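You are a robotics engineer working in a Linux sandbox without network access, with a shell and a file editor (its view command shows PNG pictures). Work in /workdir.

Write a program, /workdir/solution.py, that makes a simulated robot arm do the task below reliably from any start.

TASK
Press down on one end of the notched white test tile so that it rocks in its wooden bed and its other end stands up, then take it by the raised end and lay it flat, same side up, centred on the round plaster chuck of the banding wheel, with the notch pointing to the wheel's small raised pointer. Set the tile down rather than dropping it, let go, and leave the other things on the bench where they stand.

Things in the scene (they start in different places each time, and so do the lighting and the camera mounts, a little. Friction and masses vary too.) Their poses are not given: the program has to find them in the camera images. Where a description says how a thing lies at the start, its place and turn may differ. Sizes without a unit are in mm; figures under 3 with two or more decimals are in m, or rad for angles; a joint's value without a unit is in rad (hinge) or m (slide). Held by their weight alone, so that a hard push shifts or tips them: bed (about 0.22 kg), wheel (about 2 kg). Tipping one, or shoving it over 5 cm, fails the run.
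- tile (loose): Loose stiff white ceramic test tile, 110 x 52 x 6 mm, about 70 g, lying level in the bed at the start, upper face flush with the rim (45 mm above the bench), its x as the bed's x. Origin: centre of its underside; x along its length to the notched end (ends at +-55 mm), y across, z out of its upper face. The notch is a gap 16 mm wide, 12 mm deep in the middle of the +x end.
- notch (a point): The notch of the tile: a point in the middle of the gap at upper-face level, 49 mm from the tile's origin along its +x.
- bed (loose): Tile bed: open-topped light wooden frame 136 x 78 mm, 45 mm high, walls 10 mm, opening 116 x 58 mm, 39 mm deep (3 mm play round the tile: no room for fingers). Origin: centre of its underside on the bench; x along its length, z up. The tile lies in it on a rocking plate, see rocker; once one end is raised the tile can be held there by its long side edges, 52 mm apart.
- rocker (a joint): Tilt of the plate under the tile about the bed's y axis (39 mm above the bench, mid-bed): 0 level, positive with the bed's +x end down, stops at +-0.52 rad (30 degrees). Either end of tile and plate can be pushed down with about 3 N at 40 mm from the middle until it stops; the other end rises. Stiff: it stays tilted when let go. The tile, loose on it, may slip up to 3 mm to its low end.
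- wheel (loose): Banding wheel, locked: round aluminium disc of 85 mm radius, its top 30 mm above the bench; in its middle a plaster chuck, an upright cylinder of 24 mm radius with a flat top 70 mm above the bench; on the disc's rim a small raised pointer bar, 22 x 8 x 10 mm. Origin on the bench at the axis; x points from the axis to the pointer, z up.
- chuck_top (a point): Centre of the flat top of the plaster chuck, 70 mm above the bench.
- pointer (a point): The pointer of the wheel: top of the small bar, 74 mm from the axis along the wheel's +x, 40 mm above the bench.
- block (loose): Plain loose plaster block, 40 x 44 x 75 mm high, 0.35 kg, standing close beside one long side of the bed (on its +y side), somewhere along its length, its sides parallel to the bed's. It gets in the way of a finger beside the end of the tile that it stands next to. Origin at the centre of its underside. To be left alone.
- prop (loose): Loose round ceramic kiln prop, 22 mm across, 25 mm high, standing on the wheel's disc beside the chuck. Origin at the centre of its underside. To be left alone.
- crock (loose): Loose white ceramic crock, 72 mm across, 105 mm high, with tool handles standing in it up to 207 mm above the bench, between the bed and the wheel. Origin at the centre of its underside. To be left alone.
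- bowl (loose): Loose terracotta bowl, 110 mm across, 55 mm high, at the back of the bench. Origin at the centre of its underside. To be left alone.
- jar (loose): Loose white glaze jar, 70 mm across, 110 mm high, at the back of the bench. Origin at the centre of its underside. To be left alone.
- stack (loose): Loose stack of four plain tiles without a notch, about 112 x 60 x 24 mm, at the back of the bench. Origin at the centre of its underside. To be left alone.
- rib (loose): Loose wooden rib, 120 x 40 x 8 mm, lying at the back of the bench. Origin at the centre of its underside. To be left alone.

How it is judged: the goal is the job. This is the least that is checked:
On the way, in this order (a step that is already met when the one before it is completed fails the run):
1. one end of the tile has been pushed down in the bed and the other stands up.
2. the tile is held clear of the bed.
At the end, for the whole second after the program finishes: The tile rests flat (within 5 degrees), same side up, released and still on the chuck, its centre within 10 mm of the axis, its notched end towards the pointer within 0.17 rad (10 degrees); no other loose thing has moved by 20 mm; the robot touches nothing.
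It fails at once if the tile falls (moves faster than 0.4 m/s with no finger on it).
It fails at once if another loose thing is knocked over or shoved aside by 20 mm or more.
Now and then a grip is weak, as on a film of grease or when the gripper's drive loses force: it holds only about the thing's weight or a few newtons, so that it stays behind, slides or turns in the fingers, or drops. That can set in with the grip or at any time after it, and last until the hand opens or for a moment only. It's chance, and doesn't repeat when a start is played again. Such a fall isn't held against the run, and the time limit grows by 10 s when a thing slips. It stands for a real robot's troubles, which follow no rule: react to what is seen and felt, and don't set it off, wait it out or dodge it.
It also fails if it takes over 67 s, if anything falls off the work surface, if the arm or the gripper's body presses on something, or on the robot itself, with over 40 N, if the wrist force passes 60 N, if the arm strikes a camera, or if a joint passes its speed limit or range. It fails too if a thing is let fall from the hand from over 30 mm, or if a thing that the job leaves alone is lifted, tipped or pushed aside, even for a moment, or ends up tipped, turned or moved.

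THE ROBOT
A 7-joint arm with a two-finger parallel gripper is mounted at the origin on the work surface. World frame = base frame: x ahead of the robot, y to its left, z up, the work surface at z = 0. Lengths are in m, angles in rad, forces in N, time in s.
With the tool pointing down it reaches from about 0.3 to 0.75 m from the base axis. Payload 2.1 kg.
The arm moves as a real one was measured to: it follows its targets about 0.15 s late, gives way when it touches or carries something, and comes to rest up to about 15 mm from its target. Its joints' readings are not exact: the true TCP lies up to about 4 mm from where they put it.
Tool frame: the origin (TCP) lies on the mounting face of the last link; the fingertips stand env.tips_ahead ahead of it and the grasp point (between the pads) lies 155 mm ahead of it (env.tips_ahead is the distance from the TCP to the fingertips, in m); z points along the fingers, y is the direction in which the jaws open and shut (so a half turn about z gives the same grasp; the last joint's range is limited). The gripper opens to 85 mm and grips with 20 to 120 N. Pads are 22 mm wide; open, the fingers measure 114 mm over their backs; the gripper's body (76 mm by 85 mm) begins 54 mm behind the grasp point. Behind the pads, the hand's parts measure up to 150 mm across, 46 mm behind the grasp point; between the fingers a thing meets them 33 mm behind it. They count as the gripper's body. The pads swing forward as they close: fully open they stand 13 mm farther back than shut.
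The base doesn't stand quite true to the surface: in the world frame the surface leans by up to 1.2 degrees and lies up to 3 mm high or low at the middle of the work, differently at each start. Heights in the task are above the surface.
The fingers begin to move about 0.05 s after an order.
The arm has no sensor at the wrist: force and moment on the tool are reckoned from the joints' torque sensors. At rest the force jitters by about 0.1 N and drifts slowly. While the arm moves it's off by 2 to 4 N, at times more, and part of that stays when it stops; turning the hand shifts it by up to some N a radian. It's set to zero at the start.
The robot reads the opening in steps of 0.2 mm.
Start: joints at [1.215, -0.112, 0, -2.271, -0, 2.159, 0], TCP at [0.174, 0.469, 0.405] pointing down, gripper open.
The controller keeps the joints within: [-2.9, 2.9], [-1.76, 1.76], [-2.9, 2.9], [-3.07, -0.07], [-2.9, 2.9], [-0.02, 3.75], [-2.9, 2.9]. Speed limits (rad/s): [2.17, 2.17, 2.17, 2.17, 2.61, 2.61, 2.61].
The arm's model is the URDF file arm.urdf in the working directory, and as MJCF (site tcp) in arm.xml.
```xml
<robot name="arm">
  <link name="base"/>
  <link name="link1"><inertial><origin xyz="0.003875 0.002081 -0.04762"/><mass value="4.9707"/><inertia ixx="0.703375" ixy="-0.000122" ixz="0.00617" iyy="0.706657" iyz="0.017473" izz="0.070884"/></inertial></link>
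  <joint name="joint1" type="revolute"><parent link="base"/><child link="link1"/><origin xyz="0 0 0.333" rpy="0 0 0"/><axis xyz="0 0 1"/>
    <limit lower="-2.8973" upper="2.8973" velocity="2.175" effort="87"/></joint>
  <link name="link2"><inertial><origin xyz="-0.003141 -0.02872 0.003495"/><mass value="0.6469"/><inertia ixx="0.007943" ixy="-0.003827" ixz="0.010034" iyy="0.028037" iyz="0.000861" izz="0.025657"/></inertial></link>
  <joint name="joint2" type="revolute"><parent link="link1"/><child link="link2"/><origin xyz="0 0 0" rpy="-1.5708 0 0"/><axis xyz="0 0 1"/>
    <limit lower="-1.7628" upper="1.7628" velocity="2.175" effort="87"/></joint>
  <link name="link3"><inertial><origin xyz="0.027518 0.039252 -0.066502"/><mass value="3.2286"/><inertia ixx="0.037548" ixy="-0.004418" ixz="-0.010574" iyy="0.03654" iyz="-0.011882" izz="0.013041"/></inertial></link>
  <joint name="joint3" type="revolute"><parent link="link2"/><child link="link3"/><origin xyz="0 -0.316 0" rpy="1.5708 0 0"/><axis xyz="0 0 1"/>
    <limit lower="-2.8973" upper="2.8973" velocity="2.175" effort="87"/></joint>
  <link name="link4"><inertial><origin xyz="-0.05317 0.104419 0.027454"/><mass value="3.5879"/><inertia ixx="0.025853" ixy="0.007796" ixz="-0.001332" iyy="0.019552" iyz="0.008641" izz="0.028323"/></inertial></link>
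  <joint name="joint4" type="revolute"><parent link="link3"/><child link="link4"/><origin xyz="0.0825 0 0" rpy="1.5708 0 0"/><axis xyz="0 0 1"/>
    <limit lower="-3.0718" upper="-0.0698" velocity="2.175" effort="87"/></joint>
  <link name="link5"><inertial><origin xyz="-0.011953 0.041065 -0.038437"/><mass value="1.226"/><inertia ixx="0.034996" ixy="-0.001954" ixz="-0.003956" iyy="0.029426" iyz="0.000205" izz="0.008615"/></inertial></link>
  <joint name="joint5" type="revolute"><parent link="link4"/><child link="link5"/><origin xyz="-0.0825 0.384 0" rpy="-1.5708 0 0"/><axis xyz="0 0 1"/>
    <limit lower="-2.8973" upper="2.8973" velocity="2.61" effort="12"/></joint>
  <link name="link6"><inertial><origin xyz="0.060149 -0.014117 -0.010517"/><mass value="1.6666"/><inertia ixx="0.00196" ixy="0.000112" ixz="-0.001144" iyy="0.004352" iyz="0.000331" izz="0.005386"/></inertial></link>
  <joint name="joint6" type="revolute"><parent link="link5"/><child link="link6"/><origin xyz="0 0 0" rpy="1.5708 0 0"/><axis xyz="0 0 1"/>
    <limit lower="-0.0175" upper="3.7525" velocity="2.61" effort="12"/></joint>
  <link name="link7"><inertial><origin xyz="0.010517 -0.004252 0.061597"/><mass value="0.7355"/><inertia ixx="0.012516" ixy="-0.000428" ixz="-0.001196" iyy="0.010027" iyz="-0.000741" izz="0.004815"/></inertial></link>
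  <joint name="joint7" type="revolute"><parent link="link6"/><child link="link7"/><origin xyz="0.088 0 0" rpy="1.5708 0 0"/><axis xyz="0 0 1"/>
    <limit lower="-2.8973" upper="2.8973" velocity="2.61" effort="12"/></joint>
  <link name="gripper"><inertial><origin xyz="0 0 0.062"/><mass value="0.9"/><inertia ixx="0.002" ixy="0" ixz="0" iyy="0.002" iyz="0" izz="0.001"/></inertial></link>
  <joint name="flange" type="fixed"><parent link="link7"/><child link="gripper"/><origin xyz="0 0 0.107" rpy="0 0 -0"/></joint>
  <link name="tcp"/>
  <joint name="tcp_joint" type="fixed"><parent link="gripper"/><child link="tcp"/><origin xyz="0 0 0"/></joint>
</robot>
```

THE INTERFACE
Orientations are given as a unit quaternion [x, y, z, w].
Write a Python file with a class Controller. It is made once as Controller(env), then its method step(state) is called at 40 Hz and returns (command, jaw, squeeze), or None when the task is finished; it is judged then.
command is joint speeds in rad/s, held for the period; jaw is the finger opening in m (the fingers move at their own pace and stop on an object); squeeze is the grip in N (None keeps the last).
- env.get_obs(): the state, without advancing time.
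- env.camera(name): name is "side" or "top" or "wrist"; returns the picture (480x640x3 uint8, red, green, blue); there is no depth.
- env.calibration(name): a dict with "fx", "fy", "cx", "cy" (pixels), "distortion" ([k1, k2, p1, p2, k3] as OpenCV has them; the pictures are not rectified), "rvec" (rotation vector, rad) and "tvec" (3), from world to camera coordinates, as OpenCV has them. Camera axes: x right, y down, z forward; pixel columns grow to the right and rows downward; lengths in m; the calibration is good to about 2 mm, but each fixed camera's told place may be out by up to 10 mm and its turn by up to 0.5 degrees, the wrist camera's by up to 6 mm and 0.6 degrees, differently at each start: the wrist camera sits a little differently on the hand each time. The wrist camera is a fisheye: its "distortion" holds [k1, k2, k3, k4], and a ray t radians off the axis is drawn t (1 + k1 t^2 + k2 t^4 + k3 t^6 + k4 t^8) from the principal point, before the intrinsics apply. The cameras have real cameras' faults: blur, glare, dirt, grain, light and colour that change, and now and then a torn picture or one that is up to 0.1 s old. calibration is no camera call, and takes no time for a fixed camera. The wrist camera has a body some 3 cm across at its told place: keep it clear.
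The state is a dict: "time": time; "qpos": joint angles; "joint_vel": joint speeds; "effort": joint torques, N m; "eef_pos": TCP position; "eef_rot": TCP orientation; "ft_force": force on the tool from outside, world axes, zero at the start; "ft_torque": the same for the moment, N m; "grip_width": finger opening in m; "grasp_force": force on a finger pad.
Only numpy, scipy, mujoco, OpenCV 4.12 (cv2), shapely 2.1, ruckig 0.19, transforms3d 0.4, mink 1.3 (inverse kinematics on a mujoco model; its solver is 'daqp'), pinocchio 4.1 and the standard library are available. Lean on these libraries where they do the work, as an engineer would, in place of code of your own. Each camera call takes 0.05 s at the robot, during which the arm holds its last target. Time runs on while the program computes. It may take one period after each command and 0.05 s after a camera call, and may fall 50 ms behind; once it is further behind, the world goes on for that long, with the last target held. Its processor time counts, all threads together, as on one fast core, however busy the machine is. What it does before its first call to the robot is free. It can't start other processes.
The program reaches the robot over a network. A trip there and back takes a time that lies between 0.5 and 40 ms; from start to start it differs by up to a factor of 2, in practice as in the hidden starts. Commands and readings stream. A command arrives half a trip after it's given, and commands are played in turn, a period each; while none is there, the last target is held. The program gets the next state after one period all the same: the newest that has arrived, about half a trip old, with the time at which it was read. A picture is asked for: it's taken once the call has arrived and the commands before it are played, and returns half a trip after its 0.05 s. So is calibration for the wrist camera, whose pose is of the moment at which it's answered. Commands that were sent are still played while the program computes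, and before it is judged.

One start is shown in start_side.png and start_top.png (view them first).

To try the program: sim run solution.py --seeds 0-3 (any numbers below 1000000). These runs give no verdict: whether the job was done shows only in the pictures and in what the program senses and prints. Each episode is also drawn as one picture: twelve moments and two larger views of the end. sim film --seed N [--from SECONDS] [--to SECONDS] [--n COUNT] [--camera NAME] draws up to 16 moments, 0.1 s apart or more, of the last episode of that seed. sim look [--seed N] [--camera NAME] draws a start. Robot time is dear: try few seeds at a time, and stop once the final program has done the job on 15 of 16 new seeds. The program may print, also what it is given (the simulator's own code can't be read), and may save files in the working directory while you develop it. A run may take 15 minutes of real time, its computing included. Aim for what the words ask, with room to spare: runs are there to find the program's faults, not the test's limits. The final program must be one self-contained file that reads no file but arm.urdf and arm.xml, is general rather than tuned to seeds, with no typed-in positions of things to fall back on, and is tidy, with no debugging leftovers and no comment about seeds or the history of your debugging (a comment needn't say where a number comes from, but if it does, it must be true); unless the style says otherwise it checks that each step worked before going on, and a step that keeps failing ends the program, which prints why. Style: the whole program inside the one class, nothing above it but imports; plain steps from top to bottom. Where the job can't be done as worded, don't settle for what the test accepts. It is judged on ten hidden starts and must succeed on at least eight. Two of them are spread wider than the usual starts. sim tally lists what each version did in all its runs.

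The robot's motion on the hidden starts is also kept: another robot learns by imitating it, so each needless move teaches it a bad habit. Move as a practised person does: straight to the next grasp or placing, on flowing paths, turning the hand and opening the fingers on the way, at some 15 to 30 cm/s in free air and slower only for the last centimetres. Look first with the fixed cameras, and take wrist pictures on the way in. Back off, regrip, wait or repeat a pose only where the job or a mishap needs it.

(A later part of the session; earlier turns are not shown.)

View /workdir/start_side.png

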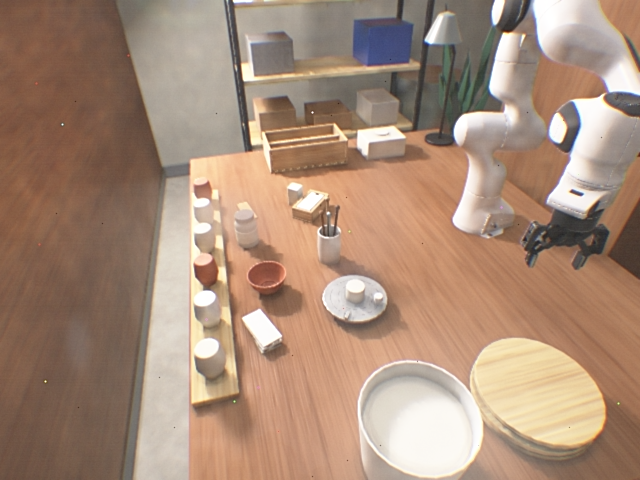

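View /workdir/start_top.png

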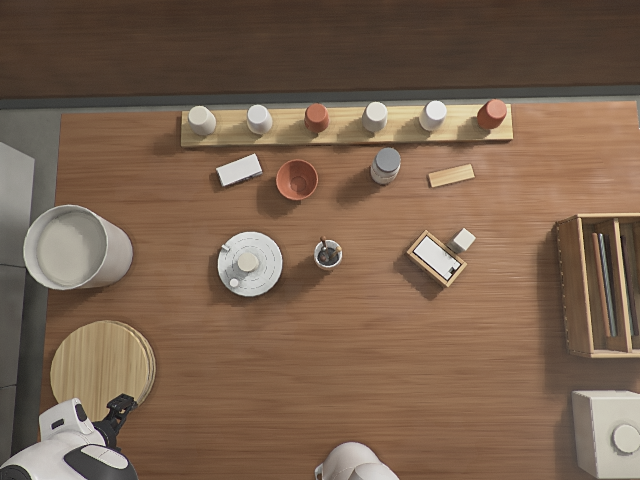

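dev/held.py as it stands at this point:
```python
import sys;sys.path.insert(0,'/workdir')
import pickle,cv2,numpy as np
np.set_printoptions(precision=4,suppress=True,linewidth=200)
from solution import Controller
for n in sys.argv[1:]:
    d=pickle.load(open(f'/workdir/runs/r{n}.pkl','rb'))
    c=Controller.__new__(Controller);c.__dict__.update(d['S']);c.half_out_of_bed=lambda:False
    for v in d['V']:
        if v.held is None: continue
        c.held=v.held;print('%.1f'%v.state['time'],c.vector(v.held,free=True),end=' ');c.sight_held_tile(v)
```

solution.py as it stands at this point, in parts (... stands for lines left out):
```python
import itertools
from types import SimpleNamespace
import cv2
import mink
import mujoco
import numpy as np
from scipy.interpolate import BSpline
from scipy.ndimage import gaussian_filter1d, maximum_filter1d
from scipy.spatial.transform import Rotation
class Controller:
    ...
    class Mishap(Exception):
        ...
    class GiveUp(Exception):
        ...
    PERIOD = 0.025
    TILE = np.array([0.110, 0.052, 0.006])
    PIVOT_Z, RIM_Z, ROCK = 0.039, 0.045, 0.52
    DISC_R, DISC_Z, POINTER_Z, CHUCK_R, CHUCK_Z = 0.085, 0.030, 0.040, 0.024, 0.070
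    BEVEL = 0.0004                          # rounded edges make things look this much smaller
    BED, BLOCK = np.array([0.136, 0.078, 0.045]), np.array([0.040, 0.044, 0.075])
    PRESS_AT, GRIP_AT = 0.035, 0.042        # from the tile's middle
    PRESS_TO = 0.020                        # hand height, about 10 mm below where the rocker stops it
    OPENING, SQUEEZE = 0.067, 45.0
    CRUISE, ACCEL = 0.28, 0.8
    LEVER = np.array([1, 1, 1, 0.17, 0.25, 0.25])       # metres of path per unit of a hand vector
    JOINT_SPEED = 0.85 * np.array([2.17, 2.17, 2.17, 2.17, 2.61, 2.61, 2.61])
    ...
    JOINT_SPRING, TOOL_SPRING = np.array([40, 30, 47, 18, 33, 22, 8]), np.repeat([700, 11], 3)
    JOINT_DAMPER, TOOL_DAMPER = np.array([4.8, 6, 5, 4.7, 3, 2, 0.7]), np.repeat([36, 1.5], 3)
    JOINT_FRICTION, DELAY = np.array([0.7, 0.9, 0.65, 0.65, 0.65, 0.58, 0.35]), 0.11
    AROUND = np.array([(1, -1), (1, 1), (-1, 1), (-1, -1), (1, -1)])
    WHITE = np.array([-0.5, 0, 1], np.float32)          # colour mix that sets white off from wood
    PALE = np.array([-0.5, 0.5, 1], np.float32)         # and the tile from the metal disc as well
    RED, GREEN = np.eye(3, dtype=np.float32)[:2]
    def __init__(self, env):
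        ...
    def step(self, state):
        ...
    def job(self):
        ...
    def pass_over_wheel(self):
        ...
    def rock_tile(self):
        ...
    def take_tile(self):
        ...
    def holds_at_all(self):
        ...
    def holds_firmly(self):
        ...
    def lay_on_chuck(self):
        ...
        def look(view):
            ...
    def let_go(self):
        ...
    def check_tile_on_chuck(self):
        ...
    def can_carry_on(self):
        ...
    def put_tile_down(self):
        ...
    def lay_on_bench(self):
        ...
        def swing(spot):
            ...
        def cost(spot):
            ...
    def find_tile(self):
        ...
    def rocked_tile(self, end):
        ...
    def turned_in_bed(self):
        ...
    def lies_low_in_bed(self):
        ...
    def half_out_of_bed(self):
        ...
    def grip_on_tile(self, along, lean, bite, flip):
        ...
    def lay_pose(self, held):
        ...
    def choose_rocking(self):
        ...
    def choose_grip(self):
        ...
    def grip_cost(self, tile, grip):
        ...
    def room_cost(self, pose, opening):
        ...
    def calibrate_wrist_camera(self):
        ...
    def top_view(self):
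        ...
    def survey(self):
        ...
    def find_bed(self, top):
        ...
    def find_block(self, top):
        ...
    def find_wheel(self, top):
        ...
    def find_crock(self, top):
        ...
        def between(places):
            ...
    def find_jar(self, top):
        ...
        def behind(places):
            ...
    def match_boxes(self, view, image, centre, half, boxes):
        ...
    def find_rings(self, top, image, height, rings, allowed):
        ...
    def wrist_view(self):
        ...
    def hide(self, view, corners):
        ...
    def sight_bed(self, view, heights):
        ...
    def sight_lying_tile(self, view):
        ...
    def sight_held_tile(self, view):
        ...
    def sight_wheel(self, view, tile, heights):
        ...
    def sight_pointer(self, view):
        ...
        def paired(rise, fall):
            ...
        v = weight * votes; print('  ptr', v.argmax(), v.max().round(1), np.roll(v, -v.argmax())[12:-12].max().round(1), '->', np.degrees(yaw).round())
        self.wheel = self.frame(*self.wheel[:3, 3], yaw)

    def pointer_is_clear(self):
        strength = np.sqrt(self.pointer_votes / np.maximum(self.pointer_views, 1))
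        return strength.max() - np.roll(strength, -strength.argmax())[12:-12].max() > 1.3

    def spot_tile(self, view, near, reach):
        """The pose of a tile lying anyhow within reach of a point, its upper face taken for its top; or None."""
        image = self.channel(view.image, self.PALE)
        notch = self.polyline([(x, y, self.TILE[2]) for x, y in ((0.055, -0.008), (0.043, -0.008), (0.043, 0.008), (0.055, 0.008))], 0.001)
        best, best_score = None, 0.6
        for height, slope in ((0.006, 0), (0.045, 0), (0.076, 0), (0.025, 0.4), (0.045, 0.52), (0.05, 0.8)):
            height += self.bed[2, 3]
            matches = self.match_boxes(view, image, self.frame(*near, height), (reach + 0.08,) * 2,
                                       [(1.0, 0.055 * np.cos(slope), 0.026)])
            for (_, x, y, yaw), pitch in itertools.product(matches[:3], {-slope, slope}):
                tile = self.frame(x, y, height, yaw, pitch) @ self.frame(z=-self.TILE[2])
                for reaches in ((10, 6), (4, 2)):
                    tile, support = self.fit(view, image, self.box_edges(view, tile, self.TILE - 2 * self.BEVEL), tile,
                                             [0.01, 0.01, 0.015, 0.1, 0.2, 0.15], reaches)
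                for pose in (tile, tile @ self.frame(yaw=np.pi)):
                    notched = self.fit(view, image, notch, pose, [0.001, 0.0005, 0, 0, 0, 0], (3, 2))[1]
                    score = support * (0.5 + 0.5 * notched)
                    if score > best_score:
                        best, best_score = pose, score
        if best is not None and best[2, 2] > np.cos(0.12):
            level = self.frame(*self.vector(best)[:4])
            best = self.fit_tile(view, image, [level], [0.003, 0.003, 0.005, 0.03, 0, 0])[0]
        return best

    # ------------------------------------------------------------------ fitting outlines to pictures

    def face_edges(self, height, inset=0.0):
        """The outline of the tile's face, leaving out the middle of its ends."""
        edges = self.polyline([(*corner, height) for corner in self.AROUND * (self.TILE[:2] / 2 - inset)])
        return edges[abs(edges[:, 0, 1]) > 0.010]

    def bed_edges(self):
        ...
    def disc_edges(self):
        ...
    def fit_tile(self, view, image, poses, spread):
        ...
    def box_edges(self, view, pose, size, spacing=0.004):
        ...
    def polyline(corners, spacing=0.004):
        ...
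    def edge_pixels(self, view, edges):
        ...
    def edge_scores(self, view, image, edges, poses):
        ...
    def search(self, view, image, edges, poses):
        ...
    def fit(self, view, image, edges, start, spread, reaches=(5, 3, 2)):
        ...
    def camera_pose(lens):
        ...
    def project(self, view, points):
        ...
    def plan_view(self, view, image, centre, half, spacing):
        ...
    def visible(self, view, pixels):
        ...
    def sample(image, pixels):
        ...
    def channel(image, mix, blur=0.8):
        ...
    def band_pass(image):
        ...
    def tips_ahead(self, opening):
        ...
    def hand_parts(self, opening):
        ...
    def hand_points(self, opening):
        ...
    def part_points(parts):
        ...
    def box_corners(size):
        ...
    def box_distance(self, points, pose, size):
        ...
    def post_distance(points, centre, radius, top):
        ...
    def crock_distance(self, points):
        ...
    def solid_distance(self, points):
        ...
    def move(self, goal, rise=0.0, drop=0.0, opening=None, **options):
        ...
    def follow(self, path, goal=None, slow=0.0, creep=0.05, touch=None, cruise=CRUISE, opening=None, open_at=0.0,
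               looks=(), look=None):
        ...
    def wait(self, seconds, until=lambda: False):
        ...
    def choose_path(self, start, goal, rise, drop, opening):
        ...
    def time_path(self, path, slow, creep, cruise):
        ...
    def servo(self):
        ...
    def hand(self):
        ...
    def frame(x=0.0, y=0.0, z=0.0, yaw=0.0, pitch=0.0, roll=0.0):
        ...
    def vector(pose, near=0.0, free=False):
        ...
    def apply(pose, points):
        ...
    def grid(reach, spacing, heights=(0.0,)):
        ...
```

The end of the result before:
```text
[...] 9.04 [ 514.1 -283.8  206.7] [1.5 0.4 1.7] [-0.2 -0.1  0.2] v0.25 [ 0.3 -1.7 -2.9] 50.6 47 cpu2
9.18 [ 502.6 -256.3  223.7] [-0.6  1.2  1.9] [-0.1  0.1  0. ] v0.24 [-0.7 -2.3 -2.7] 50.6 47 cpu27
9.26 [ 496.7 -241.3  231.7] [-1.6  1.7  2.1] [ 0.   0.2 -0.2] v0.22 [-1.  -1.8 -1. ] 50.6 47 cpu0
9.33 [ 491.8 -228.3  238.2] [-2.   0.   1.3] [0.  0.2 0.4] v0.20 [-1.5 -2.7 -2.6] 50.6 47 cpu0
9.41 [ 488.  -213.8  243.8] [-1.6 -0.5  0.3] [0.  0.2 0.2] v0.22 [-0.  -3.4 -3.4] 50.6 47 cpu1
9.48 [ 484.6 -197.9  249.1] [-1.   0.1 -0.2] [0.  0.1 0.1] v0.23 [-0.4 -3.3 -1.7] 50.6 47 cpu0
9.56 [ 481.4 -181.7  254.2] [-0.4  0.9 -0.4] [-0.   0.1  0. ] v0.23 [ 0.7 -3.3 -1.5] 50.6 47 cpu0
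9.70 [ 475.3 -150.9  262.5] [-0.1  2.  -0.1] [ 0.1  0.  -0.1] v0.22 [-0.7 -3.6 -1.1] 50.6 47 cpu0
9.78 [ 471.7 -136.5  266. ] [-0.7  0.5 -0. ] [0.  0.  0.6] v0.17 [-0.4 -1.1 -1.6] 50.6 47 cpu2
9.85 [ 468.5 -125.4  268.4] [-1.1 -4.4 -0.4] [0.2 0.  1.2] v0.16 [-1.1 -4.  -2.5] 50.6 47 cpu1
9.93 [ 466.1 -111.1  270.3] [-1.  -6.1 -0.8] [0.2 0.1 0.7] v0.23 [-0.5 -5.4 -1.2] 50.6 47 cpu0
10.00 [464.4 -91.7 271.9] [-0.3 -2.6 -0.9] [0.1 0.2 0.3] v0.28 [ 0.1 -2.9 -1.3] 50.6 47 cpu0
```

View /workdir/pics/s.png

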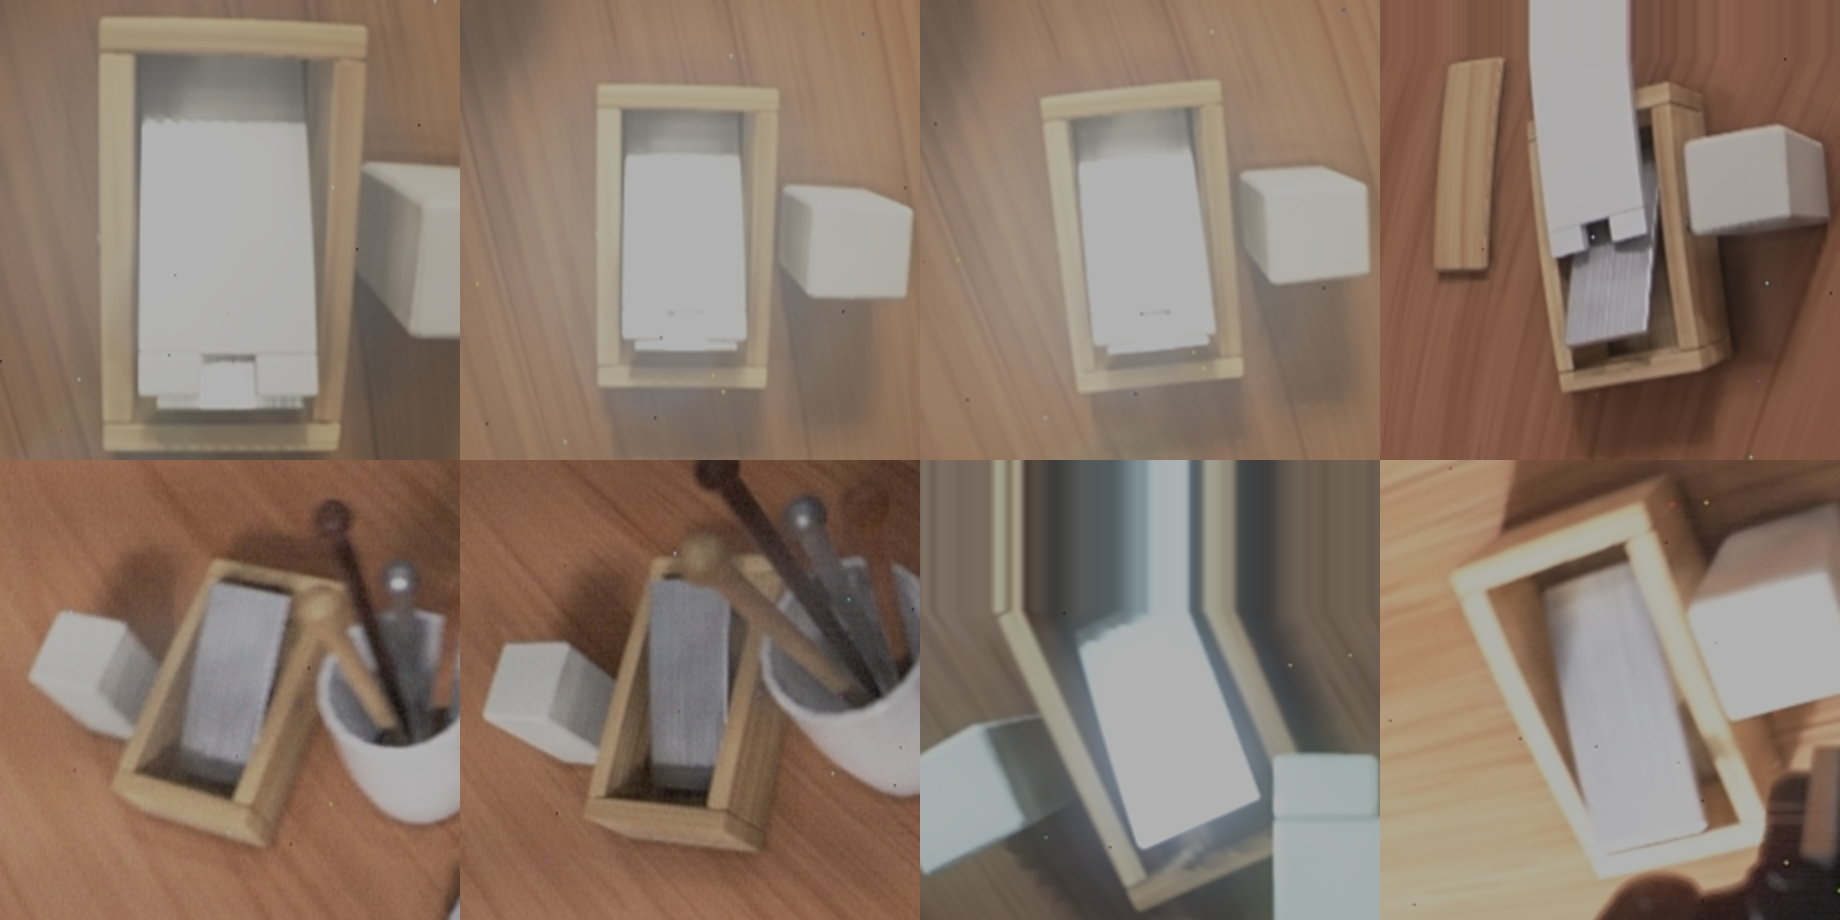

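```bash
cd /workdir && python - <<'E'
s=open('solution.py').read()
a,b=s.index("    def spot_tile(self"),s.index("    # ------------------------------------------------------------------ fitting outlines")
s=s[:a]+'''    def spot_on_rocker(self, view):
        """The pose of a tile that still lies on the rocking plate, at any tilt; or None."""
        image = self.channel(view.image, self.PALE)
        fits = []
        for tilt in np.linspace(-self.ROCK, self.ROCK, 9):
            plate = self.bed @ self.frame(z=self.PIVOT_Z, pitch=tilt)
            poses = [plate @ self.frame(x + 0.008 * tilt, y, 0, self.turned_in_bed()) for x, y, _ in self.grid(0.004, 0.002)]
            tile, support = self.fit_tile(view, image, poses, [0.002, 0.002, 0.0005, 0.02, 0.05, 0])
            fits.append((support, tile))
        support, tile = max(fits, key=lambda fit: fit[0])
        print('rocker', np.round([f[0] for f in fits], 2), self.vector(np.linalg.inv(self.bed) @ tile, free=True), self.share_shown(view, tile))
        return tile if support > 0.8 and self.share_shown(view, tile) > 0.8 else None

    def spot_tile(self, view, near, reach):
        """The pose of a tile lying anyhow within reach of a point, its upper face taken for its top; or None."""
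        image = self.channel(view.image, self.PALE)
        colour = np.log((view.image[..., 2] + np.float32(10)) / (view.image[..., 0] + np.float32(10)))
        wood = np.median(colour[::8, ::8])
        notch = self.polyline([(0.055, -0.008, 0.006), (0.043, -0.008, 0.006), (0.043, 0.008, 0.006), (0.055, 0.008, 0.006)], 0.001)
        best, best_score = None, 0.6
        for height, slope in ((0.006, 0), (0.045, 0), (0.076, 0), (0.025, 0.4), (0.045, 0.52), (0.05, 0.8)):
            height += self.bed[2, 3]
            matches = self.match_boxes(view, image, self.frame(*near, height), (reach + 0.08,) * 2,
                                       [(1.0, 0.055 * np.cos(slope), 0.026)])
            for (_, x, y, yaw), pitch in itertools.product(matches[:4], {-slope, slope}):
                tile = self.frame(x, y, height, yaw, pitch) @ self.frame(z=-self.TILE[2])
                white = np.median(self.plan_view(view, colour, tile, (0.04, 0.016), 0.008)[0]) - wood
                for reaches in ((10, 6), (4, 2)):
                    tile, support = self.fit(view, image, self.box_edges(view, tile, self.TILE - 2 * self.BEVEL), tile,
                                             [0.01, 0.01, 0.015, 0.1, 0.2, 0.15], reaches)
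                for pose in (tile, tile @ self.frame(yaw=np.pi)):
                    notched = self.fit(view, image, notch, pose, [0.001, 0.0005, 0, 0, 0, 0], (3, 2))[1]
                    score = support * (0.5 + 0.5 * notched)
                    if score > 0.47: print('   cand', self.vector(pose), 'sup %.2f notch %.2f white %.2f shown %.2f' % (support, notched, white, self.share_shown(view, pose)))
                    if score > best_score:
                        best, best_score = pose, score
        if best is not None and best[2, 2] > np.cos(0.12):
            level = self.frame(*self.vector(best)[:4])
            best = self.fit_tile(view, image, [level], [0.003, 0.003, 0.005, 0.03, 0, 0])[0]
        return best

    def share_shown(self, view, tile):
        return self.visible(view, self.project(view, self.apply(tile, self.face_edges(self.TILE[2])[:, 0]))).mean()

'''+s[b:]
open('solution.py','w').write(s)
E
cat > dev/spot.py <<'E'
import sys;sys.path.insert(0,'/workdir')
import pickle,cv2,numpy as np,time
np.set_printoptions(precision=3,suppress=True,linewidth=200)
from solution import Controller
def load(n):
    d=pickle.load(open(f'/workdir/runs/r{n}.pkl','rb'));c=Controller.__new__(Controller);c.__dict__.update(d['S']);return c,d['V']
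if 'r' in sys.argv[1]:
  for n,I in ((17,(0,3,4,5,6,7,8)),(7,(3,4,6)),(18,(3,6,7)),(13,(3,4,7,8,9,10)),(15,(3,4,7,8,9)),(12,(3,4,7,8)),(16,(5,6))):
    c,V=load(n);c.tile=c.bed
    for i in I:
        t=time.time();print(n,i,'t%.1f'%V[i].state['time'],end=' ');c.spot_on_rocker(V[i])
  print(time.time()-t)
if 's' in sys.argv[1]:
  for n,I in ((6,(13,)),(7,(6,)),(9,(8,)),(10,(7,)),(12,(10,21)),(16,(13,)),(17,(5,6,7,8)),(18,(6,7,18)),(13,(10,)),(15,(14,))):
    c,V=load(n)
    for i in I:
        v=V[i];t=time.time();print(n,i);r=c.spot_tile(v,(v.hand@c.frame(-.04))[:2,3],max(v.hand[2,3],.15));print(' =>',None if r is None else c.vector(r),round(time.time()-t,2))
E
python dev/spot.py rs
```

```text
17 0 t2.0 rocker [0.55 0.56 0.77 0.81 0.95 0.83 0.62 0.56 0.43] [-0.002 -0.     0.039  0.004 -0.017  0.   ] 1.0
17 3 t4.9 rocker [0.78 0.82 0.66 0.51 0.53 0.52 0.41 0.42 0.43] [ 0.003 -0.001  0.04  -0.001 -0.404  0.   ] 1.0
17 4 t5.2 rocker [0.95 0.82 0.62 0.49 0.46 0.49 0.43 0.44 0.57] [-0.003 -0.001  0.037  0.004 -0.499 -0.002] 1.0
17 5 t9.5 rocker [0.95 0.85 0.65 0.5  0.47 0.47 0.45 0.44 0.45] [-0.004 -0.001  0.037  0.001 -0.526 -0.   ] 1.0
17 6 t11.3 rocker [0.98 0.94 0.75 0.6  0.59 0.59 0.55 0.54 0.7 ] [-0.003 -0.003  0.037 -0.001 -0.522  0.001] 1.0
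17 7 t18.8 rocker [1.   0.97 0.81 0.67 0.66 0.59 0.59 0.64 0.61] [-0.007  0.     0.035  0.001 -0.526 -0.001] 1.0
17 8 t28.0 rocker [0.93 0.91 0.85 0.59 0.44 0.46 0.41 0.42 0.57] [ 0.001 -0.003  0.039  0.002 -0.51  -0.001] 1.0
7 3 t4.9 rocker [0.53 0.55 0.5  0.61 0.57 0.63 0.68 0.77 0.95] [ 0.006 -0.001  0.036  0.     0.526  0.   ] 1.0
7 4 t5.1 rocker [0.45 0.56 0.5  0.58 0.56 0.63 0.66 0.71 0.77] [ 0.004 -0.001  0.037  0.     0.496  0.   ] 1.0
7 6 t8.3 rocker [0.55 0.52 0.54 0.55 0.58 0.59 0.71 0.88 1.  ] [0.006 0.001 0.036 0.008 0.54  0.004] 1.0
18 3 t5.3 rocker [0.93 0.87 0.67 0.49 0.41 0.37 0.45 0.44 0.61] [-0.001 -0.002  0.038  0.    -0.498 -0.   ] 1.0
18 6 t15.8 rocker [0.64 0.6  0.31 0.4  0.47 0.45 0.36 0.37 0.25] [ 0.002  0.001  0.04   0.    -0.475 -0.   ] 0.8571428571428571
18 7 t17.6 rocker [0.57 0.58 0.42 0.46 0.59 0.59 0.42 0.42 0.34] [-0.004 -0.007  0.039  0.011  0.033 -0.   ] 1.0
13 3 t5.4 rocker [0.98 0.76 0.6  0.4  0.4  0.43 0.38 0.44 0.51] [-0.007 -0.001  0.035  0.006 -0.534 -0.003] 1.0
13 4 t5.7 rocker [1.   0.71 0.59 0.42 0.43 0.44 0.41 0.54 0.61] [-0.007 -0.     0.035  0.01  -0.529 -0.005] 1.0
13 7 t9.9 rocker [0.61 0.62 0.43 0.38 0.48 0.5  0.34 0.47 0.43] [-0.002  0.003  0.038  0.002 -0.399 -0.001] 1.0
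13 8 t10.2 rocker [0.61 0.47 0.31 0.33 0.42 0.34 0.35 0.41 0.48] [-0.003 -0.005  0.037 -0.004 -0.514  0.002] 1.0
13 9 t10.4 rocker [0.5  0.49 0.38 0.36 0.4  0.36 0.41 0.48 0.36] [-0.005  0.002  0.036 -0.    -0.519  0.   ] 1.0
13 10 t12.4 rocker [0.57 0.48 0.36 0.32 0.44 0.5  0.45 0.46 0.52] [-0.003 -0.004  0.037  0.001 -0.523 -0.001] 1.0
15 3 t6.5 rocker [0.79 0.74 0.57 0.5  0.55 0.53 0.59 0.48 0.45] [-0.001 -0.     0.038  0.008 -0.514 -0.004] 1.0
15 4 t6.8 rocker [0.88 0.71 0.58 0.53 0.52 0.51 0.46 0.44 0.45] [-0.001 -0.     0.038  0.009 -0.507 -0.004] 1.0
15 7 t9.1 rocker [0.5  0.56 0.48 0.33 0.27 0.37 0.26 0.29 0.33] [ 0.002 -0.003  0.04   0.    -0.388 -0.   ] 1.0
15 8 t9.5 rocker [0.46 0.46 0.36 0.33 0.33 0.34 0.3  0.29 0.4 ] [-0.001 -0.003  0.039  0.003 -0.381 -0.001] 0.8
15 9 t10.0 rocker [0.33 0.37 0.38 0.22 0.38 0.23 0.22 0.27 0.27] [ 0.002 -0.004  0.039 -0.001 -0.264  0.   ] 0.8428571428571429
12 3 t6.9 rocker [0.57 0.56 0.57 0.39 0.37 0.58 0.7  0.77 0.95] [0.001 0.002 0.038 0.006 0.515 0.003] 1.0
12 4 t7.2 rocker [0.52 0.55 0.54 0.39 0.4  0.56 0.67 0.73 0.95] [0.002 0.002 0.038 0.006 0.52  0.003] 1.0
12 7 t9.5 rocker [0.4  0.33 0.42 0.48 0.41 0.54 0.55 0.58 0.57] [-0.001  0.002  0.039 -0.001  0.393 -0.   ] 0.7285714285714285
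12 8 t10.0 rocker [0.25 0.24 0.29 0.43 0.2  0.36 0.43 0.58 0.59] [-0.002  0.002  0.04  -0.004  0.452 -0.002] 1.0
16 5 t9.5 rocker [0.96 0.8  0.62 0.57 0.5  0.56 0.5  0.39 0.32] [-0.007  0.005  0.035 -0.    -0.523  0.   ] 1.0
16 6 t9.8 rocker [0.95 0.71 0.62 0.56 0.5  0.47 0.46 0.46 0.48] [-0.004  0.005  0.037 -0.007 -0.535  0.004] 1.0
0.04609489440917969
6 13
   cand [ 0.446  0.198  0.072 -2.185  0.051  0.02 ] sup 0.74 notch 0.57 white 0.35 shown 1.00
 => None 0.31
7 6
   cand [ 0.505  0.334  0.043  3.656  0.536 -0.005] sup 0.81 notch 0.78 white 0.45 shown 1.00
   cand [ 0.517  0.342  0.051  0.518 -0.516  0.045] sup 0.74 notch 0.40 white 0.45 shown 1.00
   cand [ 0.516  0.34   0.054  0.517 -0.525 -0.149] sup 0.76 notch 0.40 white 0.45 shown 1.00
   cand [ 0.517  0.342  0.051  0.513 -0.556  0.033] sup 0.81 notch 0.40 white 0.45 shown 1.00
 => [ 0.505  0.334  0.043  3.656  0.536 -0.005] 0.31
9 8
   cand [ 0.419 -0.061  0.004  1.479 -0.    -0.002] sup 0.95 notch 0.07 white 0.48 shown 1.00
   cand [ 0.419 -0.061  0.004 -1.663  0.     0.002] sup 0.95 notch 1.00 white 0.48 shown 1.00
   cand [ 0.419 -0.061  0.004  1.479 -0.003 -0.001] sup 0.95 notch 0.05 white 0.47 shown 1.00
   cand [ 0.419 -0.061  0.004 -1.663  0.003  0.001] sup 0.95 notch 1.00 white 0.47 shown 1.00
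   cand [ 0.419 -0.061  0.005  1.478 -0.032  0.009] sup 0.94 notch 0.10 white 0.48 shown 1.00
   cand [ 0.419 -0.061  0.005 -1.663  0.032 -0.009] sup 0.94 notch 1.00 white 0.48 shown 1.00
   cand [ 0.419 -0.061  0.005  1.478  0.071 -0.006] sup 0.93 notch 0.05 white 0.47 shown 1.00
   cand [ 0.419 -0.061  0.005 -1.664 -0.071  0.006] sup 0.93 notch 1.00 white 0.47 shown 1.00
   cand [ 0.419 -0.061  0.005  1.477 -0.081  0.014] sup 0.95 notch 0.03 white 0.48 shown 1.00
   cand [ 0.419 -0.061  0.005 -1.664  0.081 -0.014] sup 0.95 notch 1.00 white 0.48 shown 1.00
   cand [ 0.419 -0.061  0.006  1.477  0.126 -0.019] sup 0.94 notch 0.10 white 0.48 shown 1.00
   cand [ 0.419 -0.061  0.006 -1.664 -0.126  0.019] sup 0.94 notch 1.00 white 0.48 shown 1.00
   cand [ 0.419 -0.061  0.006  1.477 -0.109  0.015] sup 0.95 notch 0.00 white 0.48 shown 1.00
   cand [ 0.419 -0.061  0.006 -1.665  0.109 -0.015] sup 0.95 notch 1.00 white 0.48 shown 1.00
 => [ 0.419 -0.061  0.004 -1.664  0.     0.   ] 0.6
10 7
   cand [0.447 0.245 0.012 2.278 0.019 0.001] sup 0.95 notch 0.00 white 0.46 shown 1.00
   cand [ 0.447  0.245  0.012 -0.863 -0.019 -0.001] sup 0.95 notch 1.00 white 0.46 shown 1.00
   cand [ 0.447  0.245  0.012 -0.863 -0.022 -0.001] sup 0.94 notch 1.00 white 0.46 shown 1.00
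   cand [ 0.447  0.245  0.012  2.279  0.022 -0.01 ] sup 0.94 notch 0.03 white 0.46 shown 1.00
   cand [ 0.447  0.245  0.012 -0.863 -0.022  0.01 ] sup 0.94 notch 1.00 white 0.46 shown 1.00
   cand [0.447 0.245 0.012 2.278 0.017 0.004] sup 0.95 notch 0.00 white 0.46 shown 1.00
   cand [ 0.447  0.245  0.012 -0.864 -0.017 -0.004] sup 0.95 notch 1.00 white 0.46 shown 1.00
   cand [0.447 0.245 0.011 2.277 0.008 0.019] sup 0.95 notch 0.00 white 0.46 shown 1.00
   cand [ 0.447  0.245  0.011 -0.864 -0.008 -0.019] sup 0.95 notch 1.00 white 0.46 shown 1.00
 => [ 0.447  0.245  0.011 -0.864  0.     0.   ] 0.33
12 10
   cand [0.414 0.077 0.01  0.454 0.06  0.017] sup 0.95 notch 0.00 white 0.32 shown 1.00
   cand [ 0.414  0.077  0.01  -2.687 -0.06  -0.017] sup 0.95 notch 1.00 white 0.32 shown 1.00
   cand [0.414 0.077 0.011 0.456 0.078 0.009] sup 0.95 notch 0.00 white 0.32 shown 1.00
   cand [ 0.414  0.077  0.011 -2.685 -0.078 -0.009] sup 0.95 notch 1.00 white 0.32 shown 1.00
   cand [ 0.414  0.077  0.011  0.455  0.075 -0.02 ] sup 0.95 notch 0.00 white 0.31 shown 1.00
   cand [ 0.414  0.077  0.011 -2.687 -0.075  0.02 ] sup 0.95 notch 0.90 white 0.31 shown 1.00
   cand [ 0.414  0.077  0.007 -2.692  0.118 -0.036] sup 0.93 notch 1.00 white 0.32 shown 1.00
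   cand [0.414 0.077 0.01  0.455 0.076 0.014] sup 0.95 notch 0.00 white 0.32 shown 1.00
   cand [ 0.414  0.077  0.01  -2.686 -0.076 -0.014] sup 0.95 notch 1.00 white 0.32 shown 1.00
   cand [ 0.371  0.221  0.035  1.565 -0.415  0.009] sup 0.60 notch 0.60 white -0.05 shown 1.00
   cand [ 0.371  0.233  0.04  -1.591 -0.038 -0.006] sup 0.70 notch 0.45 white -0.05 shown 1.00
   cand [ 0.414  0.077  0.009 -2.687  0.29  -0.016] sup 0.84 notch 1.00 white 0.33 shown 1.00
   cand [0.414 0.077 0.011 0.456 0.083 0.008] sup 0.95 notch 0.00 white 0.32 shown 1.00
   cand [ 0.414  0.077  0.011 -2.686 -0.083 -0.008] sup 0.95 notch 1.00 white 0.32 shown 1.00
   cand [ 0.412  0.076  0.016 -2.68   0.399  0.015] sup 0.76 notch 0.60 white 0.32 shown 1.00
 => [ 0.414  0.077  0.009 -2.689  0.     0.   ] 0.59
12 21
 => None 0.33
16 13
   cand [ 0.716  0.248  0.042  1.256  0.473 -0.017] sup 0.64 notch 0.47 white 0.13 shown 1.00
 => None 0.32
17 5
   cand [ 0.469  0.269  0.04  -1.811  0.523 -0.008] sup 0.69 notch 0.40 white 0.45 shown 1.00
   cand [ 0.473  0.283  0.043  1.332 -0.736  0.001] sup 0.72 notch 0.40 white 0.46 shown 1.00
   cand [ 0.473  0.283  0.043  1.331 -0.733 -0.014] sup 0.72 notch 0.40 white 0.46 shown 1.00
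   cand [ 0.472  0.282  0.047  1.33  -0.768 -0.002] sup 0.74 notch 0.40 white 0.45 shown 1.00
 => None 0.32
17 6
   cand [ 0.732  0.268  0.035  1.891 -0.008  0.418] sup 0.95 notch 0.25 white -0.02 shown 1.00
   cand [ 0.732  0.268  0.035 -1.251  0.008 -0.418] sup 0.95 notch 0.60 white -0.02 shown 1.00
   cand [ 0.474  0.283  0.054  1.317 -0.649  0.034] sup 0.88 notch 0.40 white 0.43 shown 1.00
   cand [ 0.474  0.283  0.054  1.317 -0.654  0.032] sup 0.88 notch 0.40 white 0.43 shown 1.00
 => [ 0.732  0.268  0.035 -1.251  0.008 -0.418] 0.55
17 7
   cand [ 0.471  0.284  0.05   1.327 -0.516  0.006] sup 0.69 notch 0.40 white 0.44 shown 1.00
 => None 0.52
17 8
   cand [ 0.471  0.268  0.046 -1.807  0.558  0.014] sup 0.75 notch 0.40 white 0.42 shown 1.00
   cand [ 0.474  0.282  0.055  1.327 -0.683  0.003] sup 0.81 notch 0.40 white 0.42 shown 1.00
   cand [ 0.474  0.282  0.056  1.326 -0.687  0.009] sup 0.81 notch 0.40 white 0.42 shown 1.00
 => None 0.59
18 6
   cand [ 0.261  0.209  0.    -1.598  0.021  0.007] sup 0.68 notch 0.65 white 0.01 shown 1.00
   cand [ 0.262  0.227  0.002 -1.531 -0.134 -0.027] sup 0.59 notch 0.62 white 0.01 shown 1.00
 => None 0.3
18 7
   cand [0.619 0.303 0.039 2.089 0.011 0.014] sup 0.95 notch 0.72 white 0.54 shown 0.76
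   cand [ 0.619  0.303  0.039 -1.053 -0.011 -0.014] sup 0.95 notch 0.00 white 0.54 shown 0.76
   cand [0.605 0.298 0.066 2.078 0.031 0.163] sup 0.95 notch 0.35 white 0.54 shown 0.71
   cand [ 0.605  0.298  0.066 -1.064 -0.031 -0.163] sup 0.95 notch 0.00 white 0.54 shown 0.71
   cand [ 0.627  0.306  0.024  2.109 -0.022 -0.106] sup 0.95 notch 1.00 white 0.54 shown 0.79
   cand [ 0.627  0.306  0.024 -1.032  0.022  0.106] sup 0.95 notch 0.00 white 0.54 shown 0.79
   cand [ 0.627  0.305  0.024  2.04   0.095 -0.11 ] sup 0.95 notch 1.00 white 0.54 shown 0.79
   cand [ 0.627  0.305  0.024 -1.101 -0.095  0.11 ] sup 0.95 notch 0.00 white 0.54 shown 0.79
   cand [ 0.619  0.303  0.038  2.105 -0.017  0.004] sup 0.95 notch 0.75 white 0.54 shown 0.76
   cand [ 0.619  0.303  0.038 -1.036  0.017 -0.004] sup 0.95 notch 0.00 white 0.54 shown 0.76
   cand [ 0.621  0.303  0.036  2.023  0.127 -0.018] sup 0.91 notch 0.75 white 0.54 shown 0.76
 => [0.627 0.306 0.025 2.103 0.    0.   ] 0.55
18 18
   cand [ 0.475 -0.333  0.013  0.647 -0.001  0.024] sup 0.95 notch 1.00 white 0.51 shown 1.00
   cand [ 0.475 -0.333  0.013 -2.495  0.001 -0.024] sup 0.95 notch 0.03 white 0.51 shown 1.00
   cand [ 0.475 -0.333  0.013  0.647 -0.     0.022] sup 0.95 notch 1.00 white 0.51 shown 1.00
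   cand [ 0.475 -0.333  0.013 -2.495  0.    -0.022] sup 0.95 notch 0.03 white 0.51 shown 1.00
   cand [ 0.475 -0.333  0.013  0.647 -0.01   0.03 ] sup 0.95 notch 1.00 white 0.51 shown 1.00
   cand [ 0.475 -0.333  0.013 -2.495  0.01  -0.03 ] sup 0.95 notch 0.05 white 0.51 shown 1.00
   cand [ 0.475 -0.333  0.013  0.646 -0.014  0.024] sup 0.95 notch 1.00 white 0.51 shown 1.00
   cand [ 0.475 -0.333  0.013 -2.495  0.014 -0.024] sup 0.95 notch 0.05 white 0.51 shown 1.00
   cand [ 0.474 -0.334  0.017  0.6   -0.261  0.124] sup 0.69 notch 0.55 white 0.51 shown 1.00
 => [ 0.475 -0.333  0.014  0.647  0.     0.   ] 0.3
13 10
 => None 0.3
15 14
 => None 0.29
```

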